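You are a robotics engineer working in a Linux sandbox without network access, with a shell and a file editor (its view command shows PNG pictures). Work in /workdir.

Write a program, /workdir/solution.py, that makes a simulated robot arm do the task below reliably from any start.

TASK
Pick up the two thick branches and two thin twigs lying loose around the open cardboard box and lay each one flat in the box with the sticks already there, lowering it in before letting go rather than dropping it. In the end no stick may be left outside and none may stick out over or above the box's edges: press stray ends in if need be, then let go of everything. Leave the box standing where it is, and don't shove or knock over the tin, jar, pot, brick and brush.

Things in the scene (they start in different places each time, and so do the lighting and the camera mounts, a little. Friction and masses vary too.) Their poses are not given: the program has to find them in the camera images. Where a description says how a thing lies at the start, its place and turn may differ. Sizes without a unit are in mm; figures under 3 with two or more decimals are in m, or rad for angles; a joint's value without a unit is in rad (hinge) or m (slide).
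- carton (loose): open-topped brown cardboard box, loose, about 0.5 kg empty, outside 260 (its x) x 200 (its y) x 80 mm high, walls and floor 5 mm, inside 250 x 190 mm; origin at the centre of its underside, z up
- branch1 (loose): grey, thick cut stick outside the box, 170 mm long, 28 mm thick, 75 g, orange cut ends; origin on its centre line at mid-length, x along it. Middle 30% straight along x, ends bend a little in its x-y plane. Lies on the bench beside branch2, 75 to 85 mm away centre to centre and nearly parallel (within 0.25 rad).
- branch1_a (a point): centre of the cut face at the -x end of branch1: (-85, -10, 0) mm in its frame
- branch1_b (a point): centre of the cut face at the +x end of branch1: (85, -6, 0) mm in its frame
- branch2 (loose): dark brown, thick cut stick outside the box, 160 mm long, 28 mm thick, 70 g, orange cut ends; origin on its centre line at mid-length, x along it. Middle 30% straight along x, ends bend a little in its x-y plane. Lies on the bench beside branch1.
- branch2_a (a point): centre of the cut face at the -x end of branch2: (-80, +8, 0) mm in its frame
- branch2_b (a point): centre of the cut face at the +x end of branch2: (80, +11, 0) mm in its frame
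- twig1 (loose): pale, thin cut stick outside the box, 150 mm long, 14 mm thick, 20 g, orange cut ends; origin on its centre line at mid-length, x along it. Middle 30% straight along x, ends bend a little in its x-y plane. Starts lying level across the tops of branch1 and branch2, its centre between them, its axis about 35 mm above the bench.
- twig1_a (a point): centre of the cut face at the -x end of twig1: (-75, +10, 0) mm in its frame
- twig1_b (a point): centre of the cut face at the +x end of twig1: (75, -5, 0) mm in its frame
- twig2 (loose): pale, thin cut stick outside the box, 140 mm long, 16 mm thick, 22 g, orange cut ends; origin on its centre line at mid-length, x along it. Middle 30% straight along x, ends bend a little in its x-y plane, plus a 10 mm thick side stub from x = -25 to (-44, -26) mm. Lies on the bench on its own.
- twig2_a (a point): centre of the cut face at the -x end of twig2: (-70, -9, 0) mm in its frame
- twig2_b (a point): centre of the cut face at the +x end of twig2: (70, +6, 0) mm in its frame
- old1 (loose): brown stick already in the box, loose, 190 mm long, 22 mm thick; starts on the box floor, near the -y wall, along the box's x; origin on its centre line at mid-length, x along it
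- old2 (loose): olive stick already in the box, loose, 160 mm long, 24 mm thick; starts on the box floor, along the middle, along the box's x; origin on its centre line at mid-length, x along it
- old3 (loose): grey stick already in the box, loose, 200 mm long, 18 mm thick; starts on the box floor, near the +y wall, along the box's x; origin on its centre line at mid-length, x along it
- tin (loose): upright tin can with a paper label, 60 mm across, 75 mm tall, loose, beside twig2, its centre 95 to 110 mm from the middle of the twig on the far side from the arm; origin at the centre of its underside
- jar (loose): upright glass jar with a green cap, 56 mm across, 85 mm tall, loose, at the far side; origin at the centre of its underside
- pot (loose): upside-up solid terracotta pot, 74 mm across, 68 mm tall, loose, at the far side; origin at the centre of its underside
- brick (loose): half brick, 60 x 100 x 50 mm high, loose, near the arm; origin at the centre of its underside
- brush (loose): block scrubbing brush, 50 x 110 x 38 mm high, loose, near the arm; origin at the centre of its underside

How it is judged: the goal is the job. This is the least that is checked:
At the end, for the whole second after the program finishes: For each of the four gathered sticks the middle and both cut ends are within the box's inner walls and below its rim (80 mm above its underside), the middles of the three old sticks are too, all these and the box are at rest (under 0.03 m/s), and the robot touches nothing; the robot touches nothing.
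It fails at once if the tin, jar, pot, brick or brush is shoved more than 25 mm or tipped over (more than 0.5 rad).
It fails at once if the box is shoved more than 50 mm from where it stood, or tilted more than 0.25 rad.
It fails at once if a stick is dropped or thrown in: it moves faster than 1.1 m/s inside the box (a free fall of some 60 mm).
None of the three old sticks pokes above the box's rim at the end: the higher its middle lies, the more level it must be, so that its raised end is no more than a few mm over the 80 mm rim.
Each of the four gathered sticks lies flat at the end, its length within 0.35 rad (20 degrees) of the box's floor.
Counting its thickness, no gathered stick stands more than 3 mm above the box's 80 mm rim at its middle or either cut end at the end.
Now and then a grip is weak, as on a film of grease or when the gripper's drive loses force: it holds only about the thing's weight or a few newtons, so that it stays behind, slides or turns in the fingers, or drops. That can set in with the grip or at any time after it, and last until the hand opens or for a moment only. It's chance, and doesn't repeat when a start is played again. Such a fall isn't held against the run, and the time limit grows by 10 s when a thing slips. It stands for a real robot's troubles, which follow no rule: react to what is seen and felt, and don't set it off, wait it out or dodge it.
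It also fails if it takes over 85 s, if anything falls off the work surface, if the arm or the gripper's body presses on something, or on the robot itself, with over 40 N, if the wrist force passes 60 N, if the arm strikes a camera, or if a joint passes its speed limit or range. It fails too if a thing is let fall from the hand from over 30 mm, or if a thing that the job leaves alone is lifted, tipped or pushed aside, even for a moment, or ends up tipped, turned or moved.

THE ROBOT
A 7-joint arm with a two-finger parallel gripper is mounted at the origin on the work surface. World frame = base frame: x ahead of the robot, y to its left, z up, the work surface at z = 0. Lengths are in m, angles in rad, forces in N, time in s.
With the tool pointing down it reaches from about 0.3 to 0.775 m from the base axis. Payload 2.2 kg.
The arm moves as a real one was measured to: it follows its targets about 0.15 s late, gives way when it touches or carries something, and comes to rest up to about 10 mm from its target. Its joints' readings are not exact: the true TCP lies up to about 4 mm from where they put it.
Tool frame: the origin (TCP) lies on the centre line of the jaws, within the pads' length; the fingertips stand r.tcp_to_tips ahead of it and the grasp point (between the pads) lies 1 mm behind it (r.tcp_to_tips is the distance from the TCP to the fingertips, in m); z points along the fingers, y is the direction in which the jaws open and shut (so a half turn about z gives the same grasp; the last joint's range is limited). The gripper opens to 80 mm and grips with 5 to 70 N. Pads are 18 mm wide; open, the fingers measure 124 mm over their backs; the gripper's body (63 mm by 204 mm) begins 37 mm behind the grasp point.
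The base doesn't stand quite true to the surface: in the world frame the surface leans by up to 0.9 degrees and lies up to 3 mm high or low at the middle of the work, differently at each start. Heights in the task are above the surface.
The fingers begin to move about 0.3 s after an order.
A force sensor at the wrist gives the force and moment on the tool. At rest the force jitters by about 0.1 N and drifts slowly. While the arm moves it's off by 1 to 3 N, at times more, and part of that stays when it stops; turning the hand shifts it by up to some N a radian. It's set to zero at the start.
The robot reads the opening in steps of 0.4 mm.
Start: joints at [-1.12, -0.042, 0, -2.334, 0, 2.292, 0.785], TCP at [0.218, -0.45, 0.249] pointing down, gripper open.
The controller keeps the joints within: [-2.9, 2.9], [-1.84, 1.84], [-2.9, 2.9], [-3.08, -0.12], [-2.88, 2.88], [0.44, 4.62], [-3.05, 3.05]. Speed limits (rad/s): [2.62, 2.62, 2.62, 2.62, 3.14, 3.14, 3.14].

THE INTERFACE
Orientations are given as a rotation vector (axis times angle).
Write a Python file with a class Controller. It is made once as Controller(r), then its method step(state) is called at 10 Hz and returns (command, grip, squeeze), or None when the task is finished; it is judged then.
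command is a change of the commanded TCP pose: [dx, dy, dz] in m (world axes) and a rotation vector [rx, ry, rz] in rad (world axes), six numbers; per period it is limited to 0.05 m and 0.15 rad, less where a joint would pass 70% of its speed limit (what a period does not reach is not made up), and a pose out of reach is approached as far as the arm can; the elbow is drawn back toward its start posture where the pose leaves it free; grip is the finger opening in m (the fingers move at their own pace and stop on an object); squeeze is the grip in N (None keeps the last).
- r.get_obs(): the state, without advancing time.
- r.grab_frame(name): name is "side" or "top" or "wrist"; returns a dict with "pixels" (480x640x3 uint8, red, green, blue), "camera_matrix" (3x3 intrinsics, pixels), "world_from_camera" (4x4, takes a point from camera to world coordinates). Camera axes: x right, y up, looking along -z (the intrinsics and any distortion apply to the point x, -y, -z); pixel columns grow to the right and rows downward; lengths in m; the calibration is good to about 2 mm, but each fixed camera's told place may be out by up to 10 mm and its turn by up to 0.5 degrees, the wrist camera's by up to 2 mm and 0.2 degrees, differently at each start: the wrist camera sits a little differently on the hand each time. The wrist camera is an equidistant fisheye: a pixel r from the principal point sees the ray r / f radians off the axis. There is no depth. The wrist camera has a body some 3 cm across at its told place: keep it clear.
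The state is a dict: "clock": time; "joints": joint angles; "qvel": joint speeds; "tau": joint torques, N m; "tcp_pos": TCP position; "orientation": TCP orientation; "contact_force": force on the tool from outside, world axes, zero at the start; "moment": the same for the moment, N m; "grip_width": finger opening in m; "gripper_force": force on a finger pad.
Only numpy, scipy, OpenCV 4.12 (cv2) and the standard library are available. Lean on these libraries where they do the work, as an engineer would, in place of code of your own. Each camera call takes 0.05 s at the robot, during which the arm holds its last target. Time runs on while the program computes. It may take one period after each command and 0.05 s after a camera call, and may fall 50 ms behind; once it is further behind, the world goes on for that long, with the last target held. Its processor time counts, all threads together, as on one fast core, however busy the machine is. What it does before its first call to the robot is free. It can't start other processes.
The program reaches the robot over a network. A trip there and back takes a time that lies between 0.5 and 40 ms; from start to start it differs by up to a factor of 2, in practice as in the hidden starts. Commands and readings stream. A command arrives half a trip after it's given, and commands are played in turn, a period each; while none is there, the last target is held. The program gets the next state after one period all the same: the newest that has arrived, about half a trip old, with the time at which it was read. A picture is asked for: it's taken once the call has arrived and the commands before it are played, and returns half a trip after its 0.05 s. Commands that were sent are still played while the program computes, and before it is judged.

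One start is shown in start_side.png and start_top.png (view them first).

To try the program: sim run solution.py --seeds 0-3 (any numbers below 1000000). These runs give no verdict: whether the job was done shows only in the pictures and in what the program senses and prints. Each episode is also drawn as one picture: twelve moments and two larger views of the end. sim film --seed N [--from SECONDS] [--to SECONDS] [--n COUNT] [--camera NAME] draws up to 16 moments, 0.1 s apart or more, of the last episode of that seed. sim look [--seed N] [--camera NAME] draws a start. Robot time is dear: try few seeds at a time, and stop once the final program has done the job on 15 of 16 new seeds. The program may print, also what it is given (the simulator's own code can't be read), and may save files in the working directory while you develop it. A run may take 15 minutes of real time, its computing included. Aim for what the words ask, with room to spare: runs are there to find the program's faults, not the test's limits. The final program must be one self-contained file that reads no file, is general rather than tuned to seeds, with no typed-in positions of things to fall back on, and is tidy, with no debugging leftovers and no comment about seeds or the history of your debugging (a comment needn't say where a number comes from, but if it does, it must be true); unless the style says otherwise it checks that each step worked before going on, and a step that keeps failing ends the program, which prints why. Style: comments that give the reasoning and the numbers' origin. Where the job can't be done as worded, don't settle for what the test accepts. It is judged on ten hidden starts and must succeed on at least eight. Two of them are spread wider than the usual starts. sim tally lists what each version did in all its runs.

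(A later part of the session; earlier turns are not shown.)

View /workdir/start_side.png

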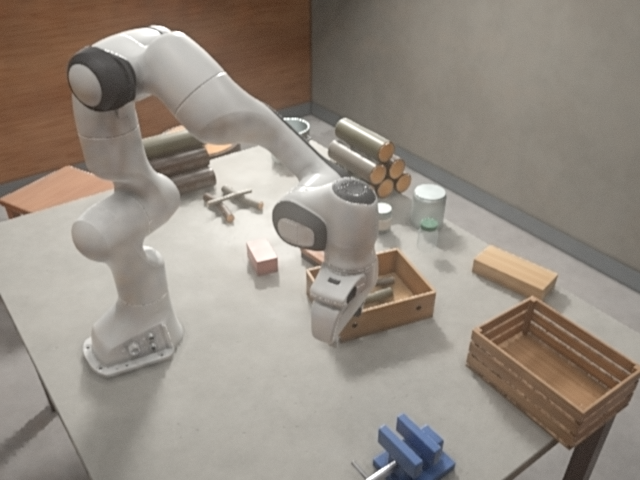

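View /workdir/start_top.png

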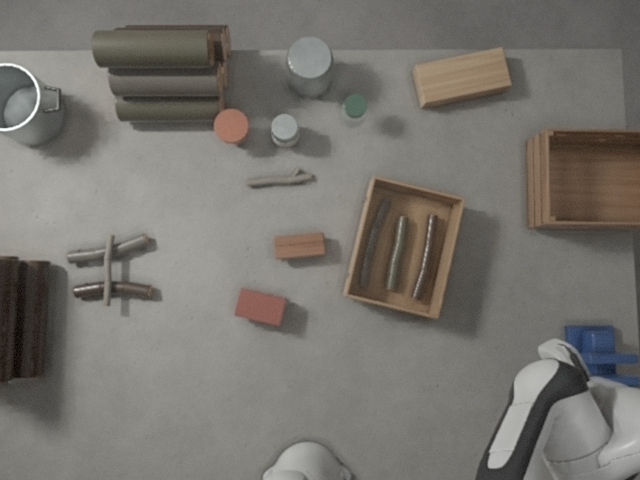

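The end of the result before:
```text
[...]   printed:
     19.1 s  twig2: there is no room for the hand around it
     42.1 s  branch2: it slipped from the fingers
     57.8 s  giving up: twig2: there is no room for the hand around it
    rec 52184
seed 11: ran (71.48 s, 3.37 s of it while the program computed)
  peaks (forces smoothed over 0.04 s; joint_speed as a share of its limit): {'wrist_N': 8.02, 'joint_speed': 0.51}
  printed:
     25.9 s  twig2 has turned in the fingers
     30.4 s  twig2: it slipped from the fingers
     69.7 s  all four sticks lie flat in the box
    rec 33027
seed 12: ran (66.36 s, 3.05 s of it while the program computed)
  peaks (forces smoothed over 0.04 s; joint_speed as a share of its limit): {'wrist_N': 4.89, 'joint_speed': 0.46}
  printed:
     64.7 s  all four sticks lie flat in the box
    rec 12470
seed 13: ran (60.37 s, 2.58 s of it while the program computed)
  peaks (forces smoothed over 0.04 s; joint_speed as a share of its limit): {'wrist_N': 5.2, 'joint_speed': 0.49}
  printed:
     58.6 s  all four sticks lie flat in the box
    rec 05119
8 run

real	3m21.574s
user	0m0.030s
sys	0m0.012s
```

```bash
cd /workdir; for k in 33027 08121 52184; do echo == $k; grep -v fit_box data/run_$k.txt | cut -c1-170; done; python3 dev/ends.py 39026 09472 38185 08121 52184 33027 12470 05119; cp pics/c.png pics/d.png; python3 dev/show.py 33027 20 48; python3 dev/trace.py 33027 22.5 31 | cut -c1-6,49-; grep plan_grasp data/run_*.txt | grep twig2 | cut -c10-140
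```

View /workdir/pics/d.png

View /workdir/pics/c.png

```text
== 33027
  4.3 find_sticks[0.51s] twig1 [0.451 0.344 0.034] sl0.01 hd0.03 up1.00 sc0.98 ; branch1 [0.413 0.346 0.01 ] sl0.00 hd-1.57 up1.00 sc0.87 ; branch2 [0.494 0.35  0.011] sl
  4.3 plan_grasp[0.02s] pose [ 0.451  0.344  0.034  0.125 -0.     0.   ] open 0.034 held twig1 [0. 0. 0.] sl0.01 hd0.10 up-1.00 sc0.00
  6.3 refit_stick[0.02s] twig1 [0.45  0.342 0.032] sl0.01 hd0.03 up1.00 sc0.99
  6.3 plan_grasp[0.01s] pose [ 0.45   0.342  0.032  0.128 -0.     0.   ] open 0.034 held twig1 [0. 0. 0.] sl0.01 hd0.10 up-1.00 sc0.00
 10.1 plan_place[0.04s] [ 0.522 -0.287  0.036  1.356  0.007  0.12 ]
 12.3 fit_held[0.02s] twig1 [-0.002  0.     0.001] sl0.03 hd0.09 up-1.00 sc0.93
 12.3 plan_place[0.04s] [ 0.563 -0.3    0.04   1.387  0.028 -0.12 ]
 17.7 find_sticks[0.24s] twig1 [ 0.556 -0.3    0.036] sl0.04 hd1.33 up0.02 sc0.95
 19.0 find_sticks[0.16s] twig2 [ 0.669 -0.103  0.014] sl0.01 hd-1.63 up1.00 sc0.97
 19.0 plan_grasp[0.10s] pose [ 0.664 -0.075  0.015  0.873 -0.     0.   ] open 0.076 held twig2 [-0.021 -0.002  0.   ] sl0.01 hd3.13 up-1.00 sc0.00
 20.2 refit_stick[0.02s] twig2 [ 0.669 -0.106  0.006] sl0.01 hd-1.64 up1.00 sc0.95
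 20.2 plan_grasp[0.12s] pose [ 0.664 -0.078  0.006  0.864  0.     0.   ] open 0.076 held twig2 [-0.021 -0.002  0.   ] sl0.01 hd3.13 up-1.00 sc0.00
 24.7 plan_place[0.08s] [ 0.52  -0.269  0.039  1.277 -0.005  0.18 ]
 25.9 fit_held[0.20s] twig2 [-0.002  0.003 -0.003] sl0.43 hd2.91 up-0.76 sc0.35
 25.9 plan_place[0.12s] [ 0.516 -0.293  0.039 -2.085 -0.3   -0.18 ]
 25.9 *** twig2 has turned in the fingers
 30.4 *** twig2: it slipped from the fingers
 33.1 refit_stick[0.02s] twig1 [ 0.558 -0.294  0.036] sl0.06 hd1.24 up0.23 sc0.86
 33.1 find_sticks[0.63s] twig2 [ 0.536 -0.271  0.04 ] sl0.06 hd-2.50 up-0.09 sc0.82
 33.1 plan_grasp[0.02s] pose [0.413 0.346 0.01  1.551 0.    0.   ] open 0.048 held branch1 [0. 0. 0.] sl0.00 hd3.12 up-1.00 sc0.00
 37.7 refit_stick[0.02s] branch1 [0.416 0.344 0.008] sl0.03 hd-1.57 up1.00 sc0.94
 37.7 plan_grasp[0.02s] pose [0.416 0.344 0.008 1.55  0.    0.   ] open 0.048 held branch1 [0. 0. 0.] sl0.03 hd3.12 up-1.00 sc0.00
 41.9 plan_place[0.06s] [ 0.604 -0.315  0.045 -1.876 -0.026  0.18 ]
 45.7 fit_held[0.02s] branch1 [-0.002  0.    -0.002] sl0.06 hd3.13 up-1.00 sc0.84
 45.7 plan_place[0.04s] [ 0.605 -0.312  0.044 -1.869 -0.056  0.18 ]
 51.0 refit_stick[0.07s] twig1 [ 0.553 -0.292  0.039] sl0.02 hd1.20 up-0.07 sc0.77
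 51.0 refit_stick[0.03s] twig2 [ 0.532 -0.27   0.039] sl0.07 hd-2.46 up-0.15 sc0.83
 51.0 find_sticks[0.25s] branch1 [ 0.612 -0.312  0.041] sl0.05 hd1.29 up0.95 sc0.88
 51.0 plan_grasp[0.01s] pose [ 0.494  0.35   0.011  1.479 -0.     0.   ] open 0.048 held branch2 [0. 0. 0.] sl0.00 hd3.12 up-1.00 sc0.00
 55.1 refit_stick[0.02s] branch2 [0.497 0.345 0.006] sl0.01 hd-1.65 up1.00 sc0.94
 55.1 plan_grasp[0.02s] pose [0.497 0.345 0.006 1.477 0.    0.   ] open 0.048 held branch2 [0. 0. 0.] sl0.01 hd3.12 up-1.00 sc0.00
 59.5 plan_place[0.28s] [ 0.49  -0.277  0.062 -1.871 -0.012  0.   ]
 63.4 fit_held[0.02s] branch2 [ 0.     0.    -0.004] sl0.04 hd3.13 up-1.00 sc0.89
 63.4 plan_place[0.29s] [ 0.49  -0.277  0.058 -1.86  -0.038  0.06 ]
 69.7 refit_stick[0.03s] twig1 [ 0.553 -0.291  0.036] sl0.06 hd1.19 up0.01 sc0.94
 69.7 refit_stick[0.08s] twig2 [ 0.53  -0.267  0.028] sl0.07 hd-2.43 up-0.17 sc0.28
 69.7 refit_stick[0.02s] branch1 [ 0.612 -0.312  0.04 ] sl0.04 hd1.29 up0.97 sc0.87
 69.7 find_sticks[0.37s] branch2 [ 0.482 -0.272  0.042] sl0.07 hd1.28 up0.65 sc0.84
 69.7 *** all four sticks lie flat in the box
== 08121
  3.9 find_sticks[0.50s] twig1 [0.465 0.298 0.038] sl0.01 hd2.54 up1.00 sc0.98 ; branch1 [0.504 0.28  0.011] sl0.00 hd1.25 up1.00 sc0.88 ; branch2 [0.421 0.3   0.009] sl0
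  3.9 plan_grasp[0.02s] pose [ 0.465  0.298  0.038 -0.502 -0.     0.   ] open 0.034 held twig1 [0. 0. 0.] sl0.01 hd-3.04 up-1.00 sc0.00
  6.0 refit_stick[0.02s] twig1 [0.467 0.298 0.037] sl0.01 hd2.55 up1.00 sc0.97
  6.0 plan_grasp[0.03s] pose [ 0.467  0.298  0.037 -0.497 -0.     0.   ] open 0.034 held twig1 [0. 0. 0.] sl0.01 hd-3.04 up-1.00 sc0.00
  9.9 plan_place[0.03s] [ 0.478 -0.351  0.036 -1.262  0.013 -0.12 ]
 12.7 fit_held[0.02s] twig1 [-0.002  0.     0.001] sl0.10 hd-3.01 up-0.99 sc0.86
 12.7 plan_place[0.04s] [ 0.505 -0.355  0.044 -1.192 -0.105  0.12 ]
 18.2 find_sticks[0.22s] twig1 [ 0.495 -0.358  0.04 ] sl0.06 hd1.90 up0.25 sc0.93
 19.8 find_sticks[0.15s] twig2 [0.469 0.009 0.014] sl0.02 hd1.03 up1.00 sc0.94
 19.8 plan_grasp[0.08s] pose [ 0.461 -0.018  0.015  0.387  0.     0.   ] open 0.076 held twig2 [0.021 0.002 0.   ] sl0.02 hd-0.02 up-1.00 sc0.00
 21.9 refit_stick[0.02s] twig2 [0.469 0.009 0.011] sl0.02 hd1.03 up1.00 sc0.95
 21.9 plan_grasp[0.08s] pose [ 0.461 -0.018  0.012  0.389  0.     0.   ] open 0.076 held twig2 [0.021 0.002 0.   ] sl0.02 hd-0.02 up-1.00 sc0.00
 26.1 plan_place[0.06s] [ 0.459 -0.387  0.044  1.801 -0.017  0.18 ]
 27.9 fit_held[0.18s] twig2 [-0.009  0.003 -0.007] sl0.63 hd-0.35 up-0.64 sc0.49
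 27.9 plan_place[0.32s] [ 0.454 -0.363  0.052  1.315  0.3    0.18 ]
 27.9 *** twig2 has turned in the fingers
 34.8 refit_stick[0.08s] twig1 [ 0.499 -0.359  0.04 ] sl0.03 hd1.78 up0.38 sc0.91
 34.8 find_sticks[0.35s] twig2 [ 0.456 -0.339  0.038] sl0.07 hd1.48 up0.92 sc0.89
 34.8 plan_grasp[0.02s] pose [ 0.504  0.28   0.011  1.229 -0.     0.   ] open 0.048 held branch1 [0. 0. 0.] sl0.00 hd-0.02 up-1.00 sc0.00
 37.4 refit_stick[0.02s] branch1 [0.506 0.281 0.014] sl0.01 hd1.24 up1.00 sc0.91
 37.4 plan_grasp[0.02s] pose [0.506 0.281 0.014 1.218 0.    0.   ] open 0.048 held branch1 [0. 0. 0.] sl0.01 hd-0.02 up-1.00 sc0.00
 41.4 plan_place[0.04s] [ 0.543 -0.346  0.049  1.791 -0.008 -0.12 ]
 43.4 fit_held[0.02s] branch1 [-0.002  0.001  0.002] sl0.01 hd-0.03 up-1.00 sc0.80
 43.4 plan_place[0.04s] [ 0.541 -0.344  0.051  1.787  0.009 -0.12 ]
 48.7 refit_stick[0.03s] twig1 [ 0.497 -0.359  0.04 ] sl0.03 hd1.80 up0.15 sc0.92
 48.7 refit_stick[0.03s] twig2 [ 0.456 -0.338  0.039] sl0.06 hd1.48 up0.97 sc0.93
 48.7 find_sticks[0.26s] branch1 [ 0.557 -0.341  0.046] sl0.02 hd1.82 up0.70 sc0.91
 48.7 plan_grasp[0.02s] pose [ 0.421  0.3    0.009  1.12  -0.     0.   ] open 0.048 held branch2 [0. 0. 0.] sl0.01 hd-0.02 up-1.00 sc0.00
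 51.4 refit_stick[0.02s] branch2 [0.425 0.298 0.009] sl0.02 hd1.15 up1.00 sc0.94
 51.4 plan_grasp[0.02s] pose [0.425 0.298 0.009 1.135 0.    0.   ] open 0.048 held branch2 [0. 0. 0.] sl0.02 hd-0.02 up-1.00 sc0.00
 55.4 plan_place[0.15s] [ 0.408 -0.379  0.049  1.796 -0.016  0.12 ]
 57.7 fit_held[0.02s] branch2 [-0.     0.001 -0.003] sl0.01 hd-0.02 up-1.00 sc0.93
 57.7 plan_place[0.18s] [ 0.406 -0.38   0.046  1.791  0.009  0.24 ]
 64.2 refit_stick[0.03s] twig1 [ 0.503 -0.36   0.04 ] sl0.03 hd1.78 up0.11 sc0.93
 64.2 refit_stick[0.03s] twig2 [ 0.46  -0.339  0.039] sl0.07 hd1.57 up0.93 sc0.93
 64.2 refit_stick[0.02s] branch1 [ 0.561 -0.34   0.047] sl0.01 hd1.82 up0.55 sc0.89
 64.2 find_sticks[0.31s] branch2 [ 0.4   -0.388  0.017] sl0.10 hd1.58 up-0.19 sc0.60
 64.2 *** all four sticks lie flat in the box
== 52184
  3.9 find_sticks[0.46s] twig1 [0.446 0.307 0.043] sl0.02 hd2.94 up1.00 sc0.98 ; branch1 [0.483 0.308 0.016] sl0.04 hd1.58 up1.00 sc0.88 ; branch2 [0.404 0.317 0.019] sl0
  3.9 plan_grasp[0.01s] pose [ 0.446  0.307  0.043 -0.097 -0.     0.   ] open 0.034 held twig1 [0. 0. 0.] sl0.02 hd-3.04 up-1.00 sc0.00
  6.3 refit_stick[0.02s] twig1 [0.445 0.306 0.042] sl0.02 hd2.95 up1.00 sc0.97
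  6.3 plan_grasp[0.02s] pose [ 0.445  0.306  0.042 -0.088 -0.     0.   ] open 0.034 held twig1 [0. 0. 0.] sl0.02 hd-3.04 up-1.00 sc0.00
 10.2 plan_place[0.04s] [ 0.506 -0.283  0.036  1.461  0.017 -0.12 ]
 12.3 fit_held[0.02s] twig1 [-0.002 -0.001  0.002] sl0.01 hd-3.05 up-1.00 sc0.95
 12.3 plan_place[0.04s] [ 0.507 -0.289  0.042  1.454  0.012 -0.12 ]
 17.7 find_sticks[0.27s] twig1 [ 0.518 -0.294  0.036] sl0.01 hd-1.76 up0.36 sc0.95
 19.1 find_sticks[0.17s] twig2 [ 0.587 -0.006  0.014] sl0.01 hd1.83 up1.00 sc0.96
 19.1 plan_grasp[0.38s] None
 19.1 *** twig2: there is no room for the hand around it
 19.1 plan_grasp[0.02s] pose [ 0.483  0.308  0.016  1.556 -0.     0.   ] open 0.048 held branch1 [0. 0. 0.] sl0.04 hd-0.02 up-1.00 sc0.00
 21.1 refit_stick[0.02s] branch1 [0.481 0.306 0.018] sl0.01 hd1.57 up1.00 sc0.93
 21.1 plan_grasp[0.02s] pose [ 0.481  0.306  0.018  1.545 -0.     0.   ] open 0.048 held branch1 [0. 0. 0.] sl0.01 hd-0.02 up-1.00 sc0.00
 25.0 plan_place[0.05s] [ 0.429 -0.275  0.046 -1.802  0.01  -0.12 ]
 28.7 fit_held[0.02s] branch1 [-0.002 -0.001  0.001] sl0.00 hd-0.03 up-1.00 sc0.92
 28.7 plan_place[0.04s] [ 0.432 -0.274  0.047 -1.807 -0.001 -0.12 ]
 34.1 refit_stick[0.03s] twig1 [ 0.522 -0.291  0.036] sl0.03 hd-1.76 up0.23 sc0.94
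 34.1 find_sticks[0.36s] branch1 [ 0.425 -0.272  0.037] sl0.04 hd-1.77 up0.37 sc0.84
 34.1 plan_grasp[0.02s] pose [ 0.404  0.317  0.019  1.549 -0.     0.   ] open 0.048 held branch2 [0. 0. 0.] sl0.01 hd-0.02 up-1.00 sc0.00
 38.2 refit_stick[0.02s] branch2 [0.403 0.312 0.015] sl0.00 hd1.57 up1.00 sc0.96
 38.2 plan_grasp[0.02s] pose [ 0.403  0.312  0.015  1.555 -0.     0.   ] open 0.048 held branch2 [0. 0. 0.] sl0.00 hd-0.02 up-1.00 sc0.00
 42.1 *** branch2: it slipped from the fingers
 44.4 find_sticks[0.56s] branch2 [0.403 0.311 0.019] sl0.01 hd1.58 up1.00 sc0.95
 44.4 plan_grasp[0.01s] pose [0.403 0.311 0.019 1.558 0.    0.   ] open 0.048 held branch2 [0. 0. 0.] sl0.01 hd-0.02 up-1.00 sc0.00
 45.7 refit_stick[0.02s] branch2 [0.404 0.308 0.014] sl0.01 hd1.57 up1.00 sc0.95
 45.7 plan_grasp[0.02s] pose [0.404 0.308 0.014 1.554 0.    0.   ] open 0.048 held branch2 [0. 0. 0.] sl0.01 hd-0.02 up-1.00 sc0.00
 49.6 plan_place[0.07s] [ 0.567 -0.3    0.047  1.345 -0.013 -0.18 ]
 52.3 fit_held[0.02s] branch2 [ 0.    -0.001 -0.002] sl0.02 hd-0.03 up-1.00 sc0.88
 52.3 plan_place[0.09s] [ 0.564 -0.304  0.045  1.336  0.021 -0.18 ]
 57.8 refit_stick[0.02s] twig1 [ 0.521 -0.295  0.036] sl0.01 hd-1.76 up0.12 sc0.96
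 57.8 refit_stick[0.02s] branch1 [ 0.424 -0.273  0.04 ] sl0.01 hd-1.77 up0.69 sc0.84
 57.8 find_sticks[0.27s] branch2 [ 0.557 -0.3    0.038] sl0.01 hd1.35 up0.86 sc0.70
 57.8 *** giving up: twig2: there is no room for the hand around it
22.59 ] err [1.3 0.2 3. ] trim [ 8.5  3.1 -2.4] F [-0.4  1.1  2.2] op 0.000 w 0.0760 gf 1.0
22.69 ] err [1.3 0.2 2.9] trim [ 8.5  3.1 -2.4] F [-0.6  0.9  2.6] op 0.000 w 0.0760 gf 1.3
22.79 ] err [1.3 0.2 3. ] trim [ 8.5  3.1 -2.4] F [-0.6  0.6  2.4] op 0.000 w 0.0760 gf 1.1
22.89 ] err [1.3 0.2 2.9] trim [ 8.5  3.1 -2.4] F [-0.4  0.8  2.1] op 0.000 w 0.0760 gf 1.0
22.99 ] err [1.6 0.2 2.9] trim [ 8.5  3.1 -2.4] F [1.5 0.3 1.1] op 0.000 w 0.0699 gf 0.4
23.09 ] err [1.9 0.1 2.8] trim [ 8.5  3.1 -2.4] F [ 1.5 -0.1  1. ] op 0.000 w 0.0605 gf 0.4
23.19 ] err [2.  0.1 2.8] trim [ 8.5  3.1 -2.4] F [1.4 0.1 0.9] op 0.000 w 0.0507 gf 0.4
23.29 ] err [2.  0.1 2.8] trim [ 8.5  3.1 -2.4] F [1.1 0.2 0.7] op 0.000 w 0.0431 gf 3.5
23.39 ] err [2.1 0.1 2.7] trim [ 8.5  3.1 -2.4] F [1.2 0.3 0.9] op 0.000 w 0.0378 gf 28.0
23.49 ] err [2.1 0.1 2.7] trim [ 8.5  3.1 -2.4] F [1.3 0.3 0.9] op 0.000 w 0.0367 gf 29.0
23.59 ] err [ 2.1  0.1 -1.3] trim [ 2.8  1.  -0.8] F [1.5 0.2 1. ] op 0.000 w 0.0367 gf 29.0
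23.69 ] err [ 2.1  0.1 -9.3] trim [-2.8 -1.   0.8] F [1.3 0.3 0.7] op 0.000 w 0.0367 gf 28.9
23.79 ] err [  2.1   0.1 -21.2] trim [-8.5 -3.1  2.4] F [1.2 0.3 0.4] op 0.000 w 0.0367 gf 28.9
23.89 ] err [  2.7  -0.2 -35.8] trim [-9.2 -3.1  2.4] F [ 0.6  1.2 -0.3] op 0.000 w 0.0367 gf 28.9
23.99 ] err [  2.7  -1.8 -48.8] trim [-9.9 -2.6  2.4] F [ 0.9  1.1 -2.1] op 0.000 w 0.0367 gf 28.9
24.09 ] err [  2.6  -3.3 -53.8] trim [-10.6  -1.8   2.4] F [ 1.3  1.1 -1.1] op 0.000 w 0.0367 gf 28.9
24.19 ] err [  3.   -3.6 -52.9] trim [-11.3  -0.9   2.4] F [ 1.5  1.1 -0.8] op 0.000 w 0.0367 gf 28.9
24.29 ] err [  2.4  -3.5 -49.9] trim [-11.9  -0.    2.4] F [-0.2 -0.6 -0.6] op 0.000 w 0.0367 gf 28.9
24.39 ] err [  0.8  -3.2 -48. ] trim [-12.1   0.8   2.4] F [ 0.8  2.  -1.6] op 0.000 w 0.0367 gf 28.9
24.49 ] err [ -1.   -2.9 -40.8] trim [-11.8   1.5   2.4] F [1.  1.7 0.8] op 0.000 w 0.0367 gf 28.9
24.59 ] err [ -2.1  -2.5 -21.7] trim [-11.3   2.1   2.4] F [1.  1.2 1.4] op 0.000 w 0.0367 gf 28.9
24.69 ] err [ 1.2 12.2 -5.4] trim [-6.8  1.3  1.4] F [-0.7 -0.3  0.9] op 0.000 w 0.0367 gf 28.9
24.79 ] err [ 9.  40.   1.6] trim [-4.1  0.8  0.8] F [0.3 1.  2.4] op 0.000 w 0.0367 gf 28.9
24.89 ] err [23.1 75.5 -1.9] trim [-2.4  0.5  0.5] F [0.1 3.7 0.3] op 0.000 w 0.0367 gf 28.9
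24.99 ] err [36.6 93.6 -7.2] trim [-1.5  0.3  0.3] F [-0.5  3.6 -0.8] op 0.000 w 0.0367 gf 28.9
25.09 ] err [ 48.1  90.9 -11.2] trim [-0.9  0.2  0.2] F [ 1.7  1.3 -2.7] op 0.000 w 0.0367 gf 28.9
25.19 ] err [ 54.9  77.8 -12.8] trim [-0.5  0.1  0.1] F [ 2.  -1.6 -0.1] op 0.000 w 0.0367 gf 28.9
25.29 ] err [ 50.6  56.8 -11.6] trim [-0.3  0.1  0.1] F [-0.7 -2.2 -0.8] op 0.000 w 0.0367 gf 28.9
25.39 ] err [36.5 32.5 -8.7] trim [-0.2  0.   0. ] F [-1.2 -2.9 -0.6] op 0.000 w 0.0367 gf 28.9
25.49 ] err [15.7  6.4 -5.1] trim [-0.2  0.   0. ] F [-2.8 -3.  -0.2] op 0.000 w 0.0367 gf 28.9
25.59 ] err [ 1.8 -7.7 -2.8] trim [-0.2  0.   0. ] F [-1.3 -0.8  0.4] op 0.000 w 0.0367 gf 28.9
25.69 ] err [-2.4 -9.  -1.9] trim [-0.2  0.   0. ] F [-0.6  0.7  0.1] op 0.000 w 0.0367 gf 28.9
25.79 ] err [-0.4 -3.5 -2.2] trim [-0.2  0.   0. ] F [1.  2.3 0.9] op 0.000 w 0.0367 gf 28.9
25.89 ] err [ 1.4 -0.6 -2. ] trim [ 2.3 -1.4 -1.2] F [ 0.6  1.6 -0.3] op 0.000 w 0.0367 gf 28.9
26.27 ] err [ 2.3 -0.8 -0.6] trim [ 3.8 -2.2 -1.9] F [0.3 0.7 0. ] op 0.000 w 0.0374 gf 4.8
26.38 ] err [ 3.6 -1.3  1.6] trim [ 4.7 -2.7 -2.3] F [ 0.6  0.4 -0.3] op 0.000 w 0.0374 gf 4.8
26.48 ] err [ 4.9 -2.   3.4] trim [ 5.3 -3.  -2.6] F [0.8 1.2 1.1] op 0.000 w 0.0374 gf 4.8
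26.57 ] err [ 5.5 -3.1  3.9] trim [ 5.6 -3.2 -2.8] F [0.5 0.8 0.2] op 0.000 w 0.0374 gf 4.8
26.68 ] err [ 5.6 -4.4  3.3] trim [ 5.8 -3.3 -2.9] F [ 0.1 -0.3  0.2] op 0.000 w 0.0374 gf 4.8
26.77 ] err [ 6.  -5.3  2.3] trim [ 5.9 -3.4 -2.9] F [ 0.8  1.4 -0.3] op 0.000 w 0.0374 gf 4.8
26.88 ] err [ 7.  -5.5  1.2] trim [ 6.  -3.4 -2.9] F [0.3 1.9 0.2] op 0.000 w 0.0374 gf 4.8
26.98 ] err [ 8.2 -5.4  0. ] trim [ 6.  -3.4 -3. ] F [ 0.7  0.8 -0.4] op 0.000 w 0.0374 gf 4.8
27.07 ] err [ 9.2 -5.5 -1. ] trim [ 6.1 -3.4 -3. ] F [ 1.4 -1.1 -0.2] op 0.000 w 0.0374 gf 4.8
27.18 ] err [ 9.9 -5.9 -2. ] trim [ 6.1 -3.4 -3. ] F [ 1.6  0.4 -0.1] op 0.000 w 0.0374 gf 4.8
27.27 ] err [10.4 -6.2 -2.9] trim [ 6.1 -3.4 -3. ] F [ 1.1 -0.3 -0.4] op 0.000 w 0.0374 gf 4.8
27.38 ] err [10.9 -6.  -3.3] trim [ 6.1 -3.4 -3. ] F [ 0.4 -0.4 -1. ] op 0.000 w 0.0374 gf 4.8
27.48 ] err [11.2 -5.4 -3.4] trim [ 6.1 -3.5 -3. ] F [-0.7  0.1 -0. ] op 0.000 w 0.0374 gf 4.8
27.57 ] err [11.3 -4.5 -3.2] trim [ 6.1 -3.5 -3. ] F [-0.6 -0.6 -1.5] op 0.000 w 0.0374 gf 4.8
27.68 ] err [10.9 -3.8 -2.6] trim [ 6.1 -3.5 -3. ] F [ 0.2 -0.5  0.2] op 0.000 w 0.0374 gf 4.8
27.77 ] err [10.1 -3.  -1.5] trim [ 6.1 -3.5 -3. ] F [-0.4  0.3  1.4] op 0.000 w 0.0374 gf 4.8
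27.88 ] err [ 8.9 -1.9 -0. ] trim [ 6.1 -3.5 -3. ] F [0.8 1.2 0.6] op 0.000 w 0.0374 gf 4.8
27.98 ] err [ 7.9 -0.9  2. ] trim [ 6.1 -3.5 -3. ] F [-0.9  0.8 -0.3] op 0.000 w 0.0374 gf 4.8
28.07 ] err [ 7.8 -0.4  3.4] trim [ 6.1 -3.5 -3. ] F [-0.9 -0.2  1.1] op 0.000 w 0.0374 gf 4.8
28.18 ] err [ 8.  -0.3  3.1] trim [ 6.1 -3.5 -3. ] F [-0.1 -0.1  0.6] op 0.000 w 0.0374 gf 4.8
28.27 ] err [6.6 0.6 1.5] trim [ 6.1 -3.5 -3. ] F [-0.8  1.4  0.5] op 0.000 w 0.0374 gf 4.8
28.38 ] err [5.8 1.1 1.1] trim [ 6.1 -3.5 -3. ] F [-1.   0.6 -0.9] op 0.000 w 0.0374 gf 4.8
28.48 ] err [5.8 1.1 1.7] trim [ 6.1 -3.5 -3. ] F [-1.4  1.4 -0.2] op 0.000 w 0.0374 gf 4.8
28.57 ] err [5.7 0.8 2.5] trim [ 6.1 -3.5 -3. ] F [-0.9  0.7  0.2] op 0.000 w 0.0374 gf 4.8
28.68 ] err [5.4 0.  2.9] trim [ 6.1 -3.5 -3. ] F [-0.3  1.2  0.4] op 0.000 w 0.0374 gf 4.8
28.77 ] err [ 4.4 -1.2  2.6] trim [ 6.1 -3.5 -3. ] F [-0.7 -0.2 -0.2] op 0.000 w 0.0374 gf 4.8
28.88 ] err [ 3.2 -2.1  1.7] trim [ 6.1 -3.5 -3. ] F [ 0.2 -0.8  0.6] op 0.000 w 0.0374 gf 4.8
28.98 ] err [ 2.6 -2.1  0.1] trim [ 6.1 -3.5 -3. ] F [ 1.3  0.9 -0.4] op 0.000 w 0.0374 gf 4.8
29.07 ] err [ 3.  -1.9 -1.1] trim [ 6.1 -3.5 -3. ] F [ 0.   1.1 -0.2] op 0.000 w 0.0374 gf 4.8
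29.18 ] err [ 3.3 -2.8 -0.9] trim [ 5.3 -2.8 -3. ] F [ 0.2  0.5 -0.4] op 0.000 w 0.0374 gf 4.8
29.27 ] err [ 3.5 -2.9 -0.4] trim [ 4.4 -2.  -3. ] F [0.  1.  0.2] op 0.000 w 0.0374 gf 4.8
29.38 ] err [ 3.5 -2.5 -0.5] trim [ 3.5 -1.4 -3. ] F [ 0.4  0.7 -0.1] op 0.000 w 0.0374 gf 4.8
29.48 ] err [ 3.  -1.6  2.7] trim [ 2.8 -1.  -3. ] F [0.3 0.4 0.3] op 0.000 w 0.0374 gf 4.8
29.57 ] err [ 2.7 -0.7  9.8] trim [ 2.1 -0.8 -3. ] F [0.4 0.4 0.1] op 0.000 w 0.0374 gf 4.8
29.68 ] err [ 2.2  0.3 20.4] trim [ 1.5 -0.9 -3. ] F [-0.4  0.7 -0.1] op 0.000 w 0.0374 gf 4.8
29.77 ] err [ 1.   1.5 29.1] trim [ 1.3 -1.3 -3. ] F [0.4 0.5 1.1] op 0.000 w 0.0374 gf 4.8
29.88 ] err [-2.5  1.8 33.7] trim [ 1.9 -1.7 -3. ] F [-0.2  0.4  2.4] op 0.000 w 0.0374 gf 4.9
29.98 ] err [-5.2  3.1 22.7] trim [ 3.2 -2.5 -3. ] F [-0.1  0.7  2.5] op 0.000 w 0.0367 gf 4.8
30.07 ] err [-5.8  3.8  9.5] trim [ 4.7 -3.5 -3. ] F [-0.4  0.4  0.6] op 0.000 w 0.0359 gf 4.7
30.18 ] err [-5.1  3.1  0.2] trim [ 5.9 -4.2 -3. ] F [-0.5  1.4 -1.4] op 0.000 w 0.0344 gf 4.7
30.27 ] err [-2.6  1.4  2.6] trim [ 6.6 -4.6 -3. ] F [-0.5  0.6 -0.8] op 0.000 w 0.0174 gf 0.0
30.38 ] err [ 0.  -0.4 -0.5] trim [ 2.2 -1.5 -1. ] F [0.  0.3 0.4] op 0.000 w 0.0026 gf 0.0
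30.48 ] err [ 1.1 -1.  -9.2] trim [-2.2  1.5  1. ] F [-0.2  0.9  0.2] op 0.000 w 0.0004 gf 0.0
30.57 ] err [  0.6  -0.9 -22.4] trim [-6.6  4.6  3. ] F [-0.1  0.7  0.1] op 0.000 w 0.0004 gf 0.1
30.68 ] err [  1.   -1.3 -37.2] trim [-6.8  4.9  3. ] F [-0.7  0.4 -0.2] op 0.000 w 0.0004 gf 0.0
30.77 ] err [  1.2  -0.9 -49.1] trim [-7.1  5.1  3. ] F [-1.2 -0.  -2.1] op 0.000 w 0.0004 gf 0.0
30.88 ] err [  1.4  -0.1 -53.3] trim [-7.5  5.2  3. ] F [0.2 0.8 0.3] op 0.000 w 0.0004 gf 0.0
30.98 ] err [  1.9   0.3 -52.3] trim [-8.   5.1  3. ] F [-0.6 -0.1 -0.4] op 0.000 w 0.0004 gf 0.0
05119.txt: 17.5 plan_grasp[0.08s] pose [0.587 0.011 0.016 2.045 0.    0.   ] open 0.054 held twig2 [-0.021 -0.001 -0.   ] sl0.00 hd
05119.txt: 18.8 plan_grasp[0.08s] pose [0.589 0.018 0.011 1.981 0.    0.   ] open 0.049 held twig2 [-0.028 -0.003 -0.   ] sl0.00 hd
08121.txt: 19.8 plan_grasp[0.08s] pose [ 0.461 -0.018  0.015  0.387  0.     0.   ] open 0.076 held twig2 [0.021 0.002 0.   ] sl0.02
08121.txt: 21.9 plan_grasp[0.08s] pose [ 0.461 -0.018  0.012  0.389  0.     0.   ] open 0.076 held twig2 [0.021 0.002 0.   ] sl0.02
09472.txt: 17.6 plan_grasp[0.07s] pose [0.612 0.025 0.017 2.141 0.    0.   ] open 0.071 held twig2 [-0.021 -0.001 -0.   ] sl0.01 hd
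09472.txt: 19.0 plan_grasp[0.08s] pose [0.613 0.025 0.014 2.134 0.    0.   ] open 0.071 held twig2 [-0.021 -0.001  0.   ] sl0.00 hd
12470.txt: 19.9 plan_grasp[0.38s] pose [0.52  0.052 0.015 1.741 0.    0.   ] open 0.064 held twig2 [0.049 0.004 0.   ] sl0.00 hd0.0
12470.txt: 21.2 plan_grasp[0.36s] pose [ 0.52   0.051  0.013  1.741 -0.     0.   ] open 0.064 held twig2 [0.049 0.004 0.   ] sl0.00
33027.txt: 19.0 plan_grasp[0.10s] pose [ 0.664 -0.075  0.015  0.873 -0.     0.   ] open 0.076 held twig2 [-0.021 -0.002  0.   ] sl0
33027.txt: 20.2 plan_grasp[0.12s] pose [ 0.664 -0.078  0.006  0.864  0.     0.   ] open 0.076 held twig2 [-0.021 -0.002  0.   ] sl0
38185.txt: 17.9 plan_grasp[0.09s] pose [ 0.486 -0.027  0.014  3.235 -0.     0.   ] open 0.076 held twig2 [-0.021 -0.002  0.   ] sl0
38185.txt: 20.1 plan_grasp[0.05s] pose [ 0.486 -0.029  0.012  3.234 -0.     0.   ] open 0.076 held twig2 [-0.021 -0.002  0.   ] sl0
39026.txt: 20.3 plan_grasp[0.08s] pose [0.611 0.064 0.014 1.162 0.    0.   ] open 0.071 held twig2 [0.021 0.002 0.   ] sl0.01 hd-0.
39026.txt: 21.4 plan_grasp[0.07s] pose [0.611 0.063 0.014 1.165 0.    0.   ] open 0.071 held twig2 [0.021 0.002 0.   ] sl0.02 hd-0.
```

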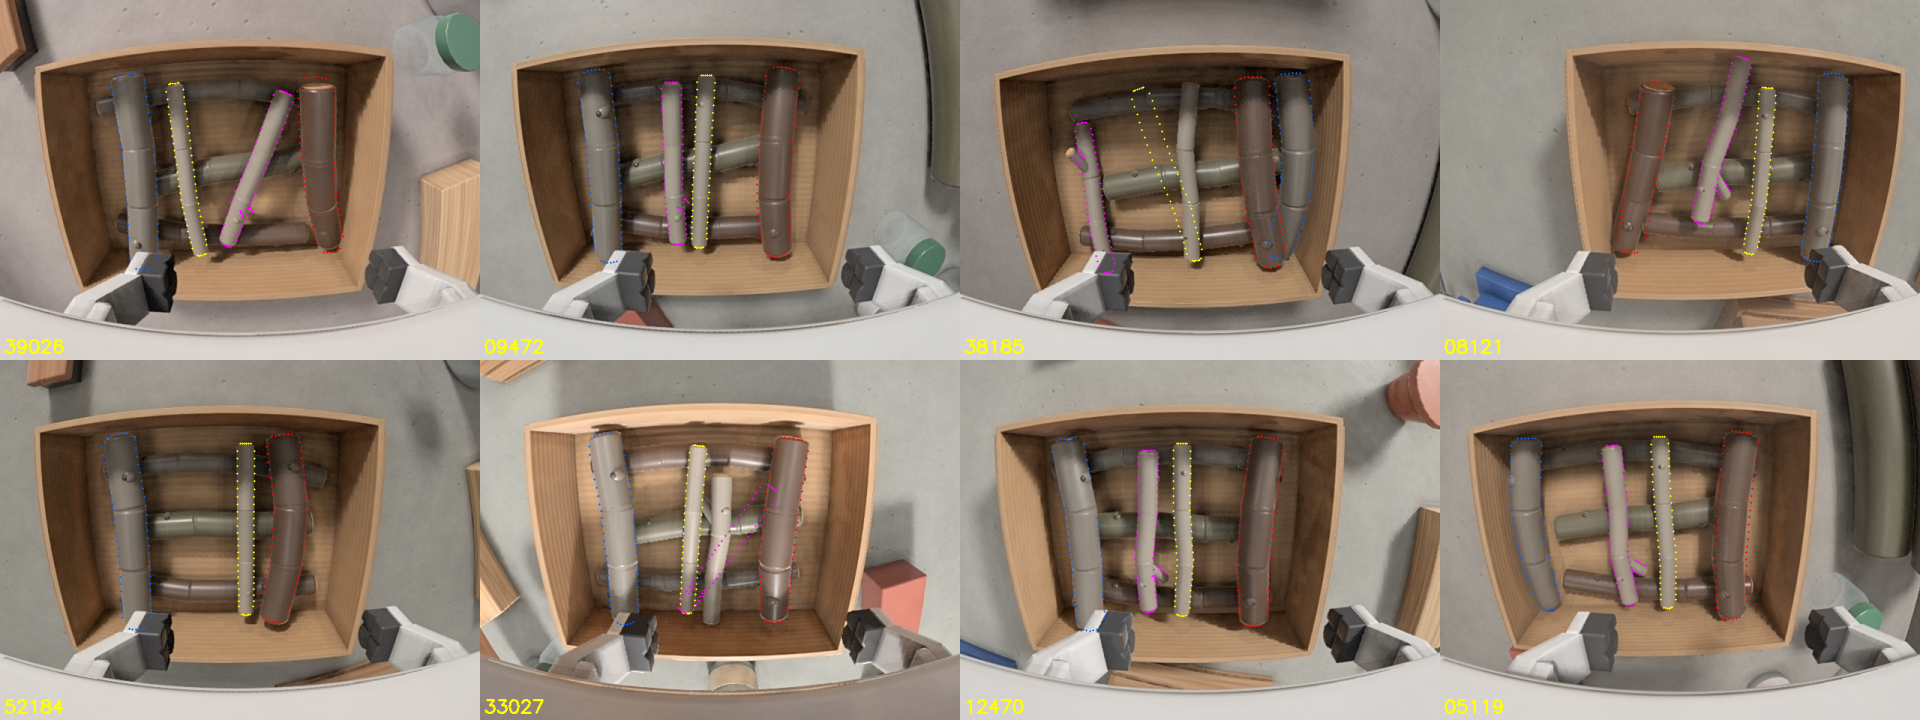

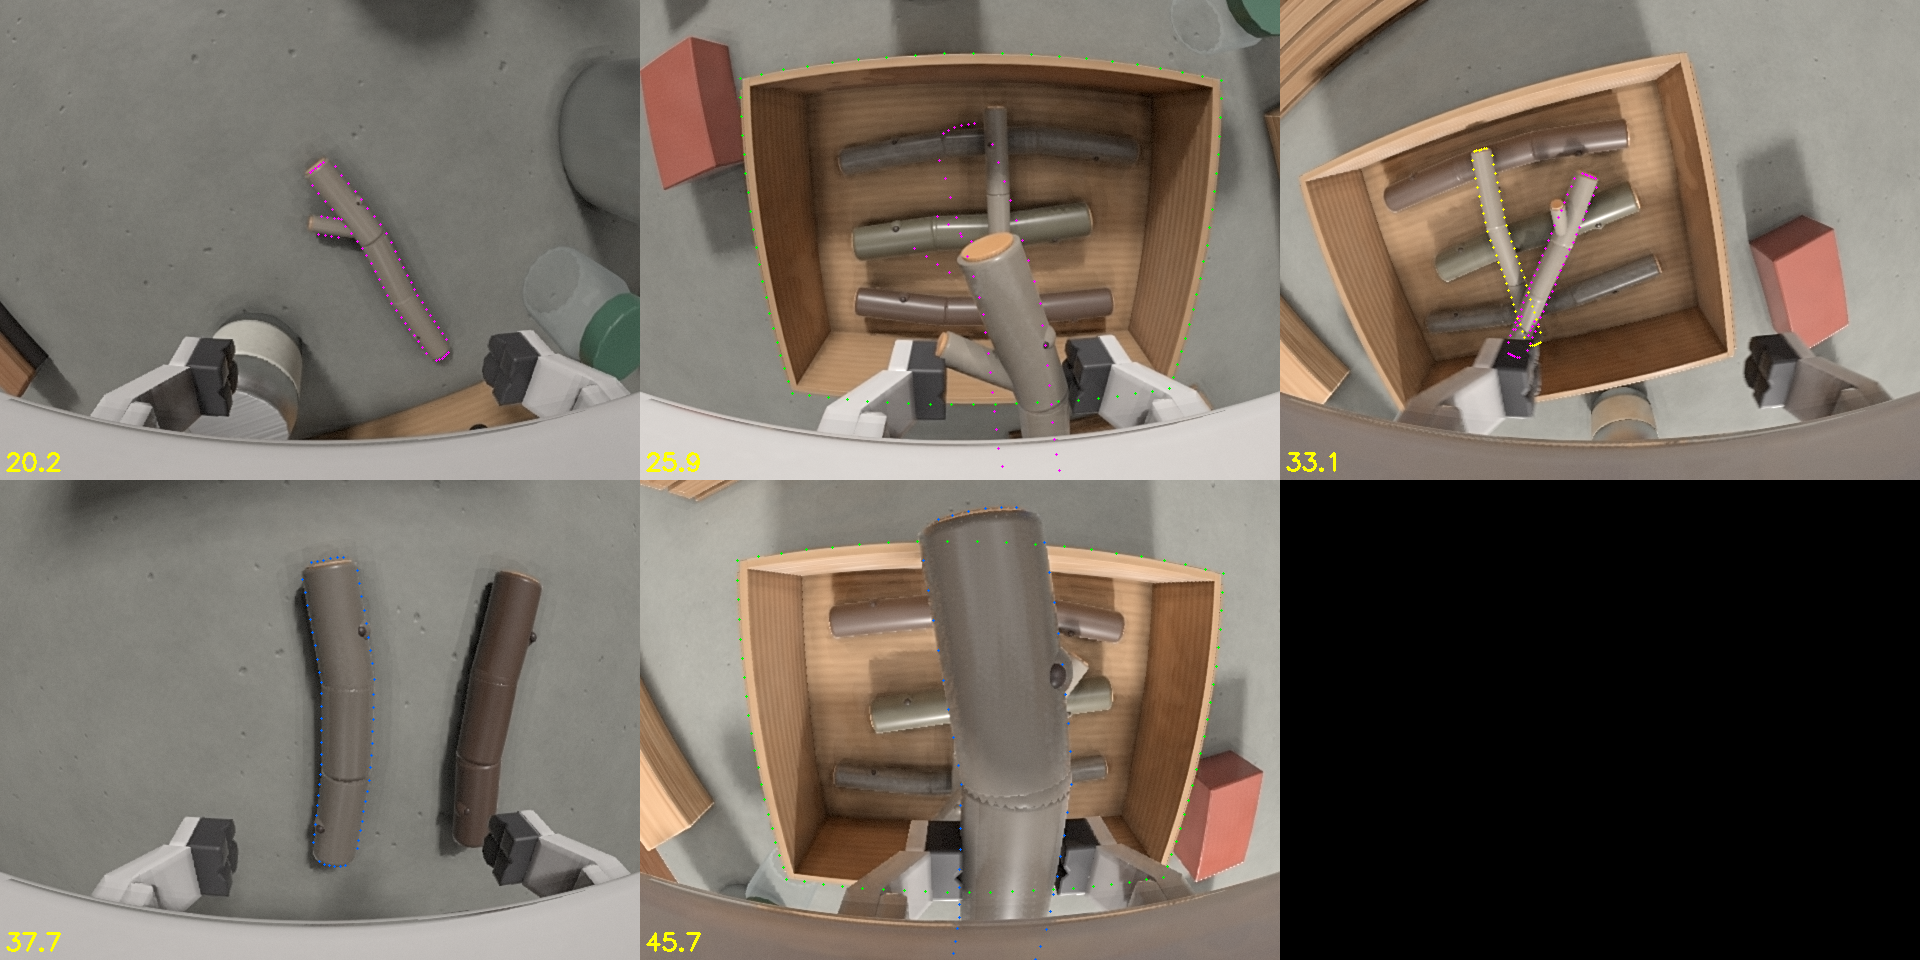

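```bash
cd /workdir; grep -v "fit_box" data/run_38185.txt | cut -c1-130 | tail -32; python3 dev/show.py 38185 17 70; for s in $(seq 24 71); do sim run dev/probe0.py --seeds $s-$s >/dev/null; done; ls data/start* | wc -l
```

View /workdir/pics/c.png

```text
 10.7 plan_place[0.04s] [0.454 0.32  0.042 1.849 0.015 0.06 ]
 16.4 find_sticks[0.29s] twig1 [0.46  0.322 0.039] sl0.06 hd1.83 up0.29 sc0.82
 17.9 find_sticks[0.28s] twig2 [ 0.502 -0.004  0.013] sl0.01 hd0.73 up1.00 sc0.93
 17.9 plan_grasp[0.09s] pose [ 0.486 -0.027  0.014  3.235 -0.     0.   ] open 0.076 held twig2 [-0.021 -0.002  0.   ] sl0.01 hd3.1
 20.1 refit_stick[0.02s] twig2 [ 0.502 -0.005  0.012] sl0.02 hd0.73 up1.00 sc0.95
 20.1 plan_grasp[0.05s] pose [ 0.486 -0.029  0.012  3.234 -0.     0.   ] open 0.076 held twig2 [-0.021 -0.002  0.   ] sl0.02 hd3.1
 24.1 plan_place[0.05s] [ 0.499  0.344  0.041  1.651  0.019 -0.18 ]
 25.9 fit_held[0.19s] twig2 [-0.012  0.012  0.007] sl0.31 hd2.62 up-0.91 sc0.45
 25.9 plan_place[0.11s] [0.421 0.334 0.051 1.295 0.3   0.18 ]
 32.3 refit_stick[0.07s] twig1 [0.47  0.323 0.032] sl0.19 hd1.76 up0.94 sc0.27
 32.3 find_sticks[0.34s] twig2 [0.393 0.292 0.028] sl0.20 hd-1.35 up0.83 sc0.84
 34.4 find_sticks[0.14s] branch1 [ 0.481 -0.219  0.014] sl0.02 hd2.12 up1.00 sc0.91
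 34.4 plan_grasp[0.02s] pose [ 0.481 -0.219  0.014  2.097  0.     0.   ] open 0.048 held branch1 [0. 0. 0.] sl0.02 hd-0.02 up-1.00
 35.5 refit_stick[0.02s] branch1 [ 0.482 -0.219  0.013] sl0.04 hd2.11 up1.00 sc0.87
 35.5 plan_grasp[0.02s] pose [ 0.482 -0.219  0.013  2.09   0.     0.   ] open 0.048 held branch1 [0. 0. 0.] sl0.04 hd-0.02 up-1.00
 39.4 plan_place[0.04s] [ 0.526  0.327  0.046  1.642 -0.045 -0.18 ]
 41.1 fit_held[0.02s] branch1 [-0.001 -0.001 -0.002] sl0.01 hd-0.03 up-1.00 sc0.91
 41.1 plan_place[0.04s] [ 0.527  0.328  0.044  1.637 -0.011 -0.18 ]
 46.5 refit_stick[0.09s] twig1 [0.47  0.322 0.043] sl0.02 hd1.84 up0.96 sc0.08
 46.5 refit_stick[0.04s] twig2 [0.393 0.293 0.027] sl0.20 hd-1.35 up0.85 sc0.84
 46.5 find_sticks[0.36s] branch1 [0.576 0.333 0.033] sl0.13 hd1.72 up-0.96 sc0.89
 46.5 plan_grasp[0.02s] pose [ 0.416 -0.261  0.008  1.947 -0.     0.   ] open 0.048 held branch2 [0. 0. 0.] sl0.00 hd-0.02 up-1.00
 49.5 refit_stick[0.02s] branch2 [ 0.418 -0.268  0.012] sl0.02 hd1.97 up1.00 sc0.89
 49.5 plan_grasp[0.02s] pose [ 0.418 -0.268  0.012  1.948  0.     0.   ] open 0.048 held branch2 [0. 0. 0.] sl0.02 hd-0.02 up-1.00
 53.5 plan_place[0.05s] [ 0.525  0.325  0.046 -1.345 -0.017  0.12 ]
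 55.6 fit_held[0.02s] branch2 [ 0.002 -0.    -0.001] sl0.04 hd-0.03 up-1.00 sc0.87
 55.6 plan_place[0.06s] [ 0.524  0.328  0.045 -1.353  0.036  0.18 ]
 65.6 refit_stick[0.09s] twig1 [0.468 0.322 0.048] sl0.08 hd1.92 up0.75 sc-0.11
 65.6 refit_stick[0.03s] twig2 [0.393 0.292 0.027] sl0.21 hd-1.35 up0.86 sc0.85
 65.6 refit_stick[0.06s] branch1 [0.575 0.332 0.034] sl0.14 hd1.71 up-0.93 sc0.79
 65.6 find_sticks[0.41s] branch2 [0.539 0.327 0.044] sl0.01 hd-1.32 up0.69 sc0.81
 65.6 *** all four sticks lie flat in the box
72
```

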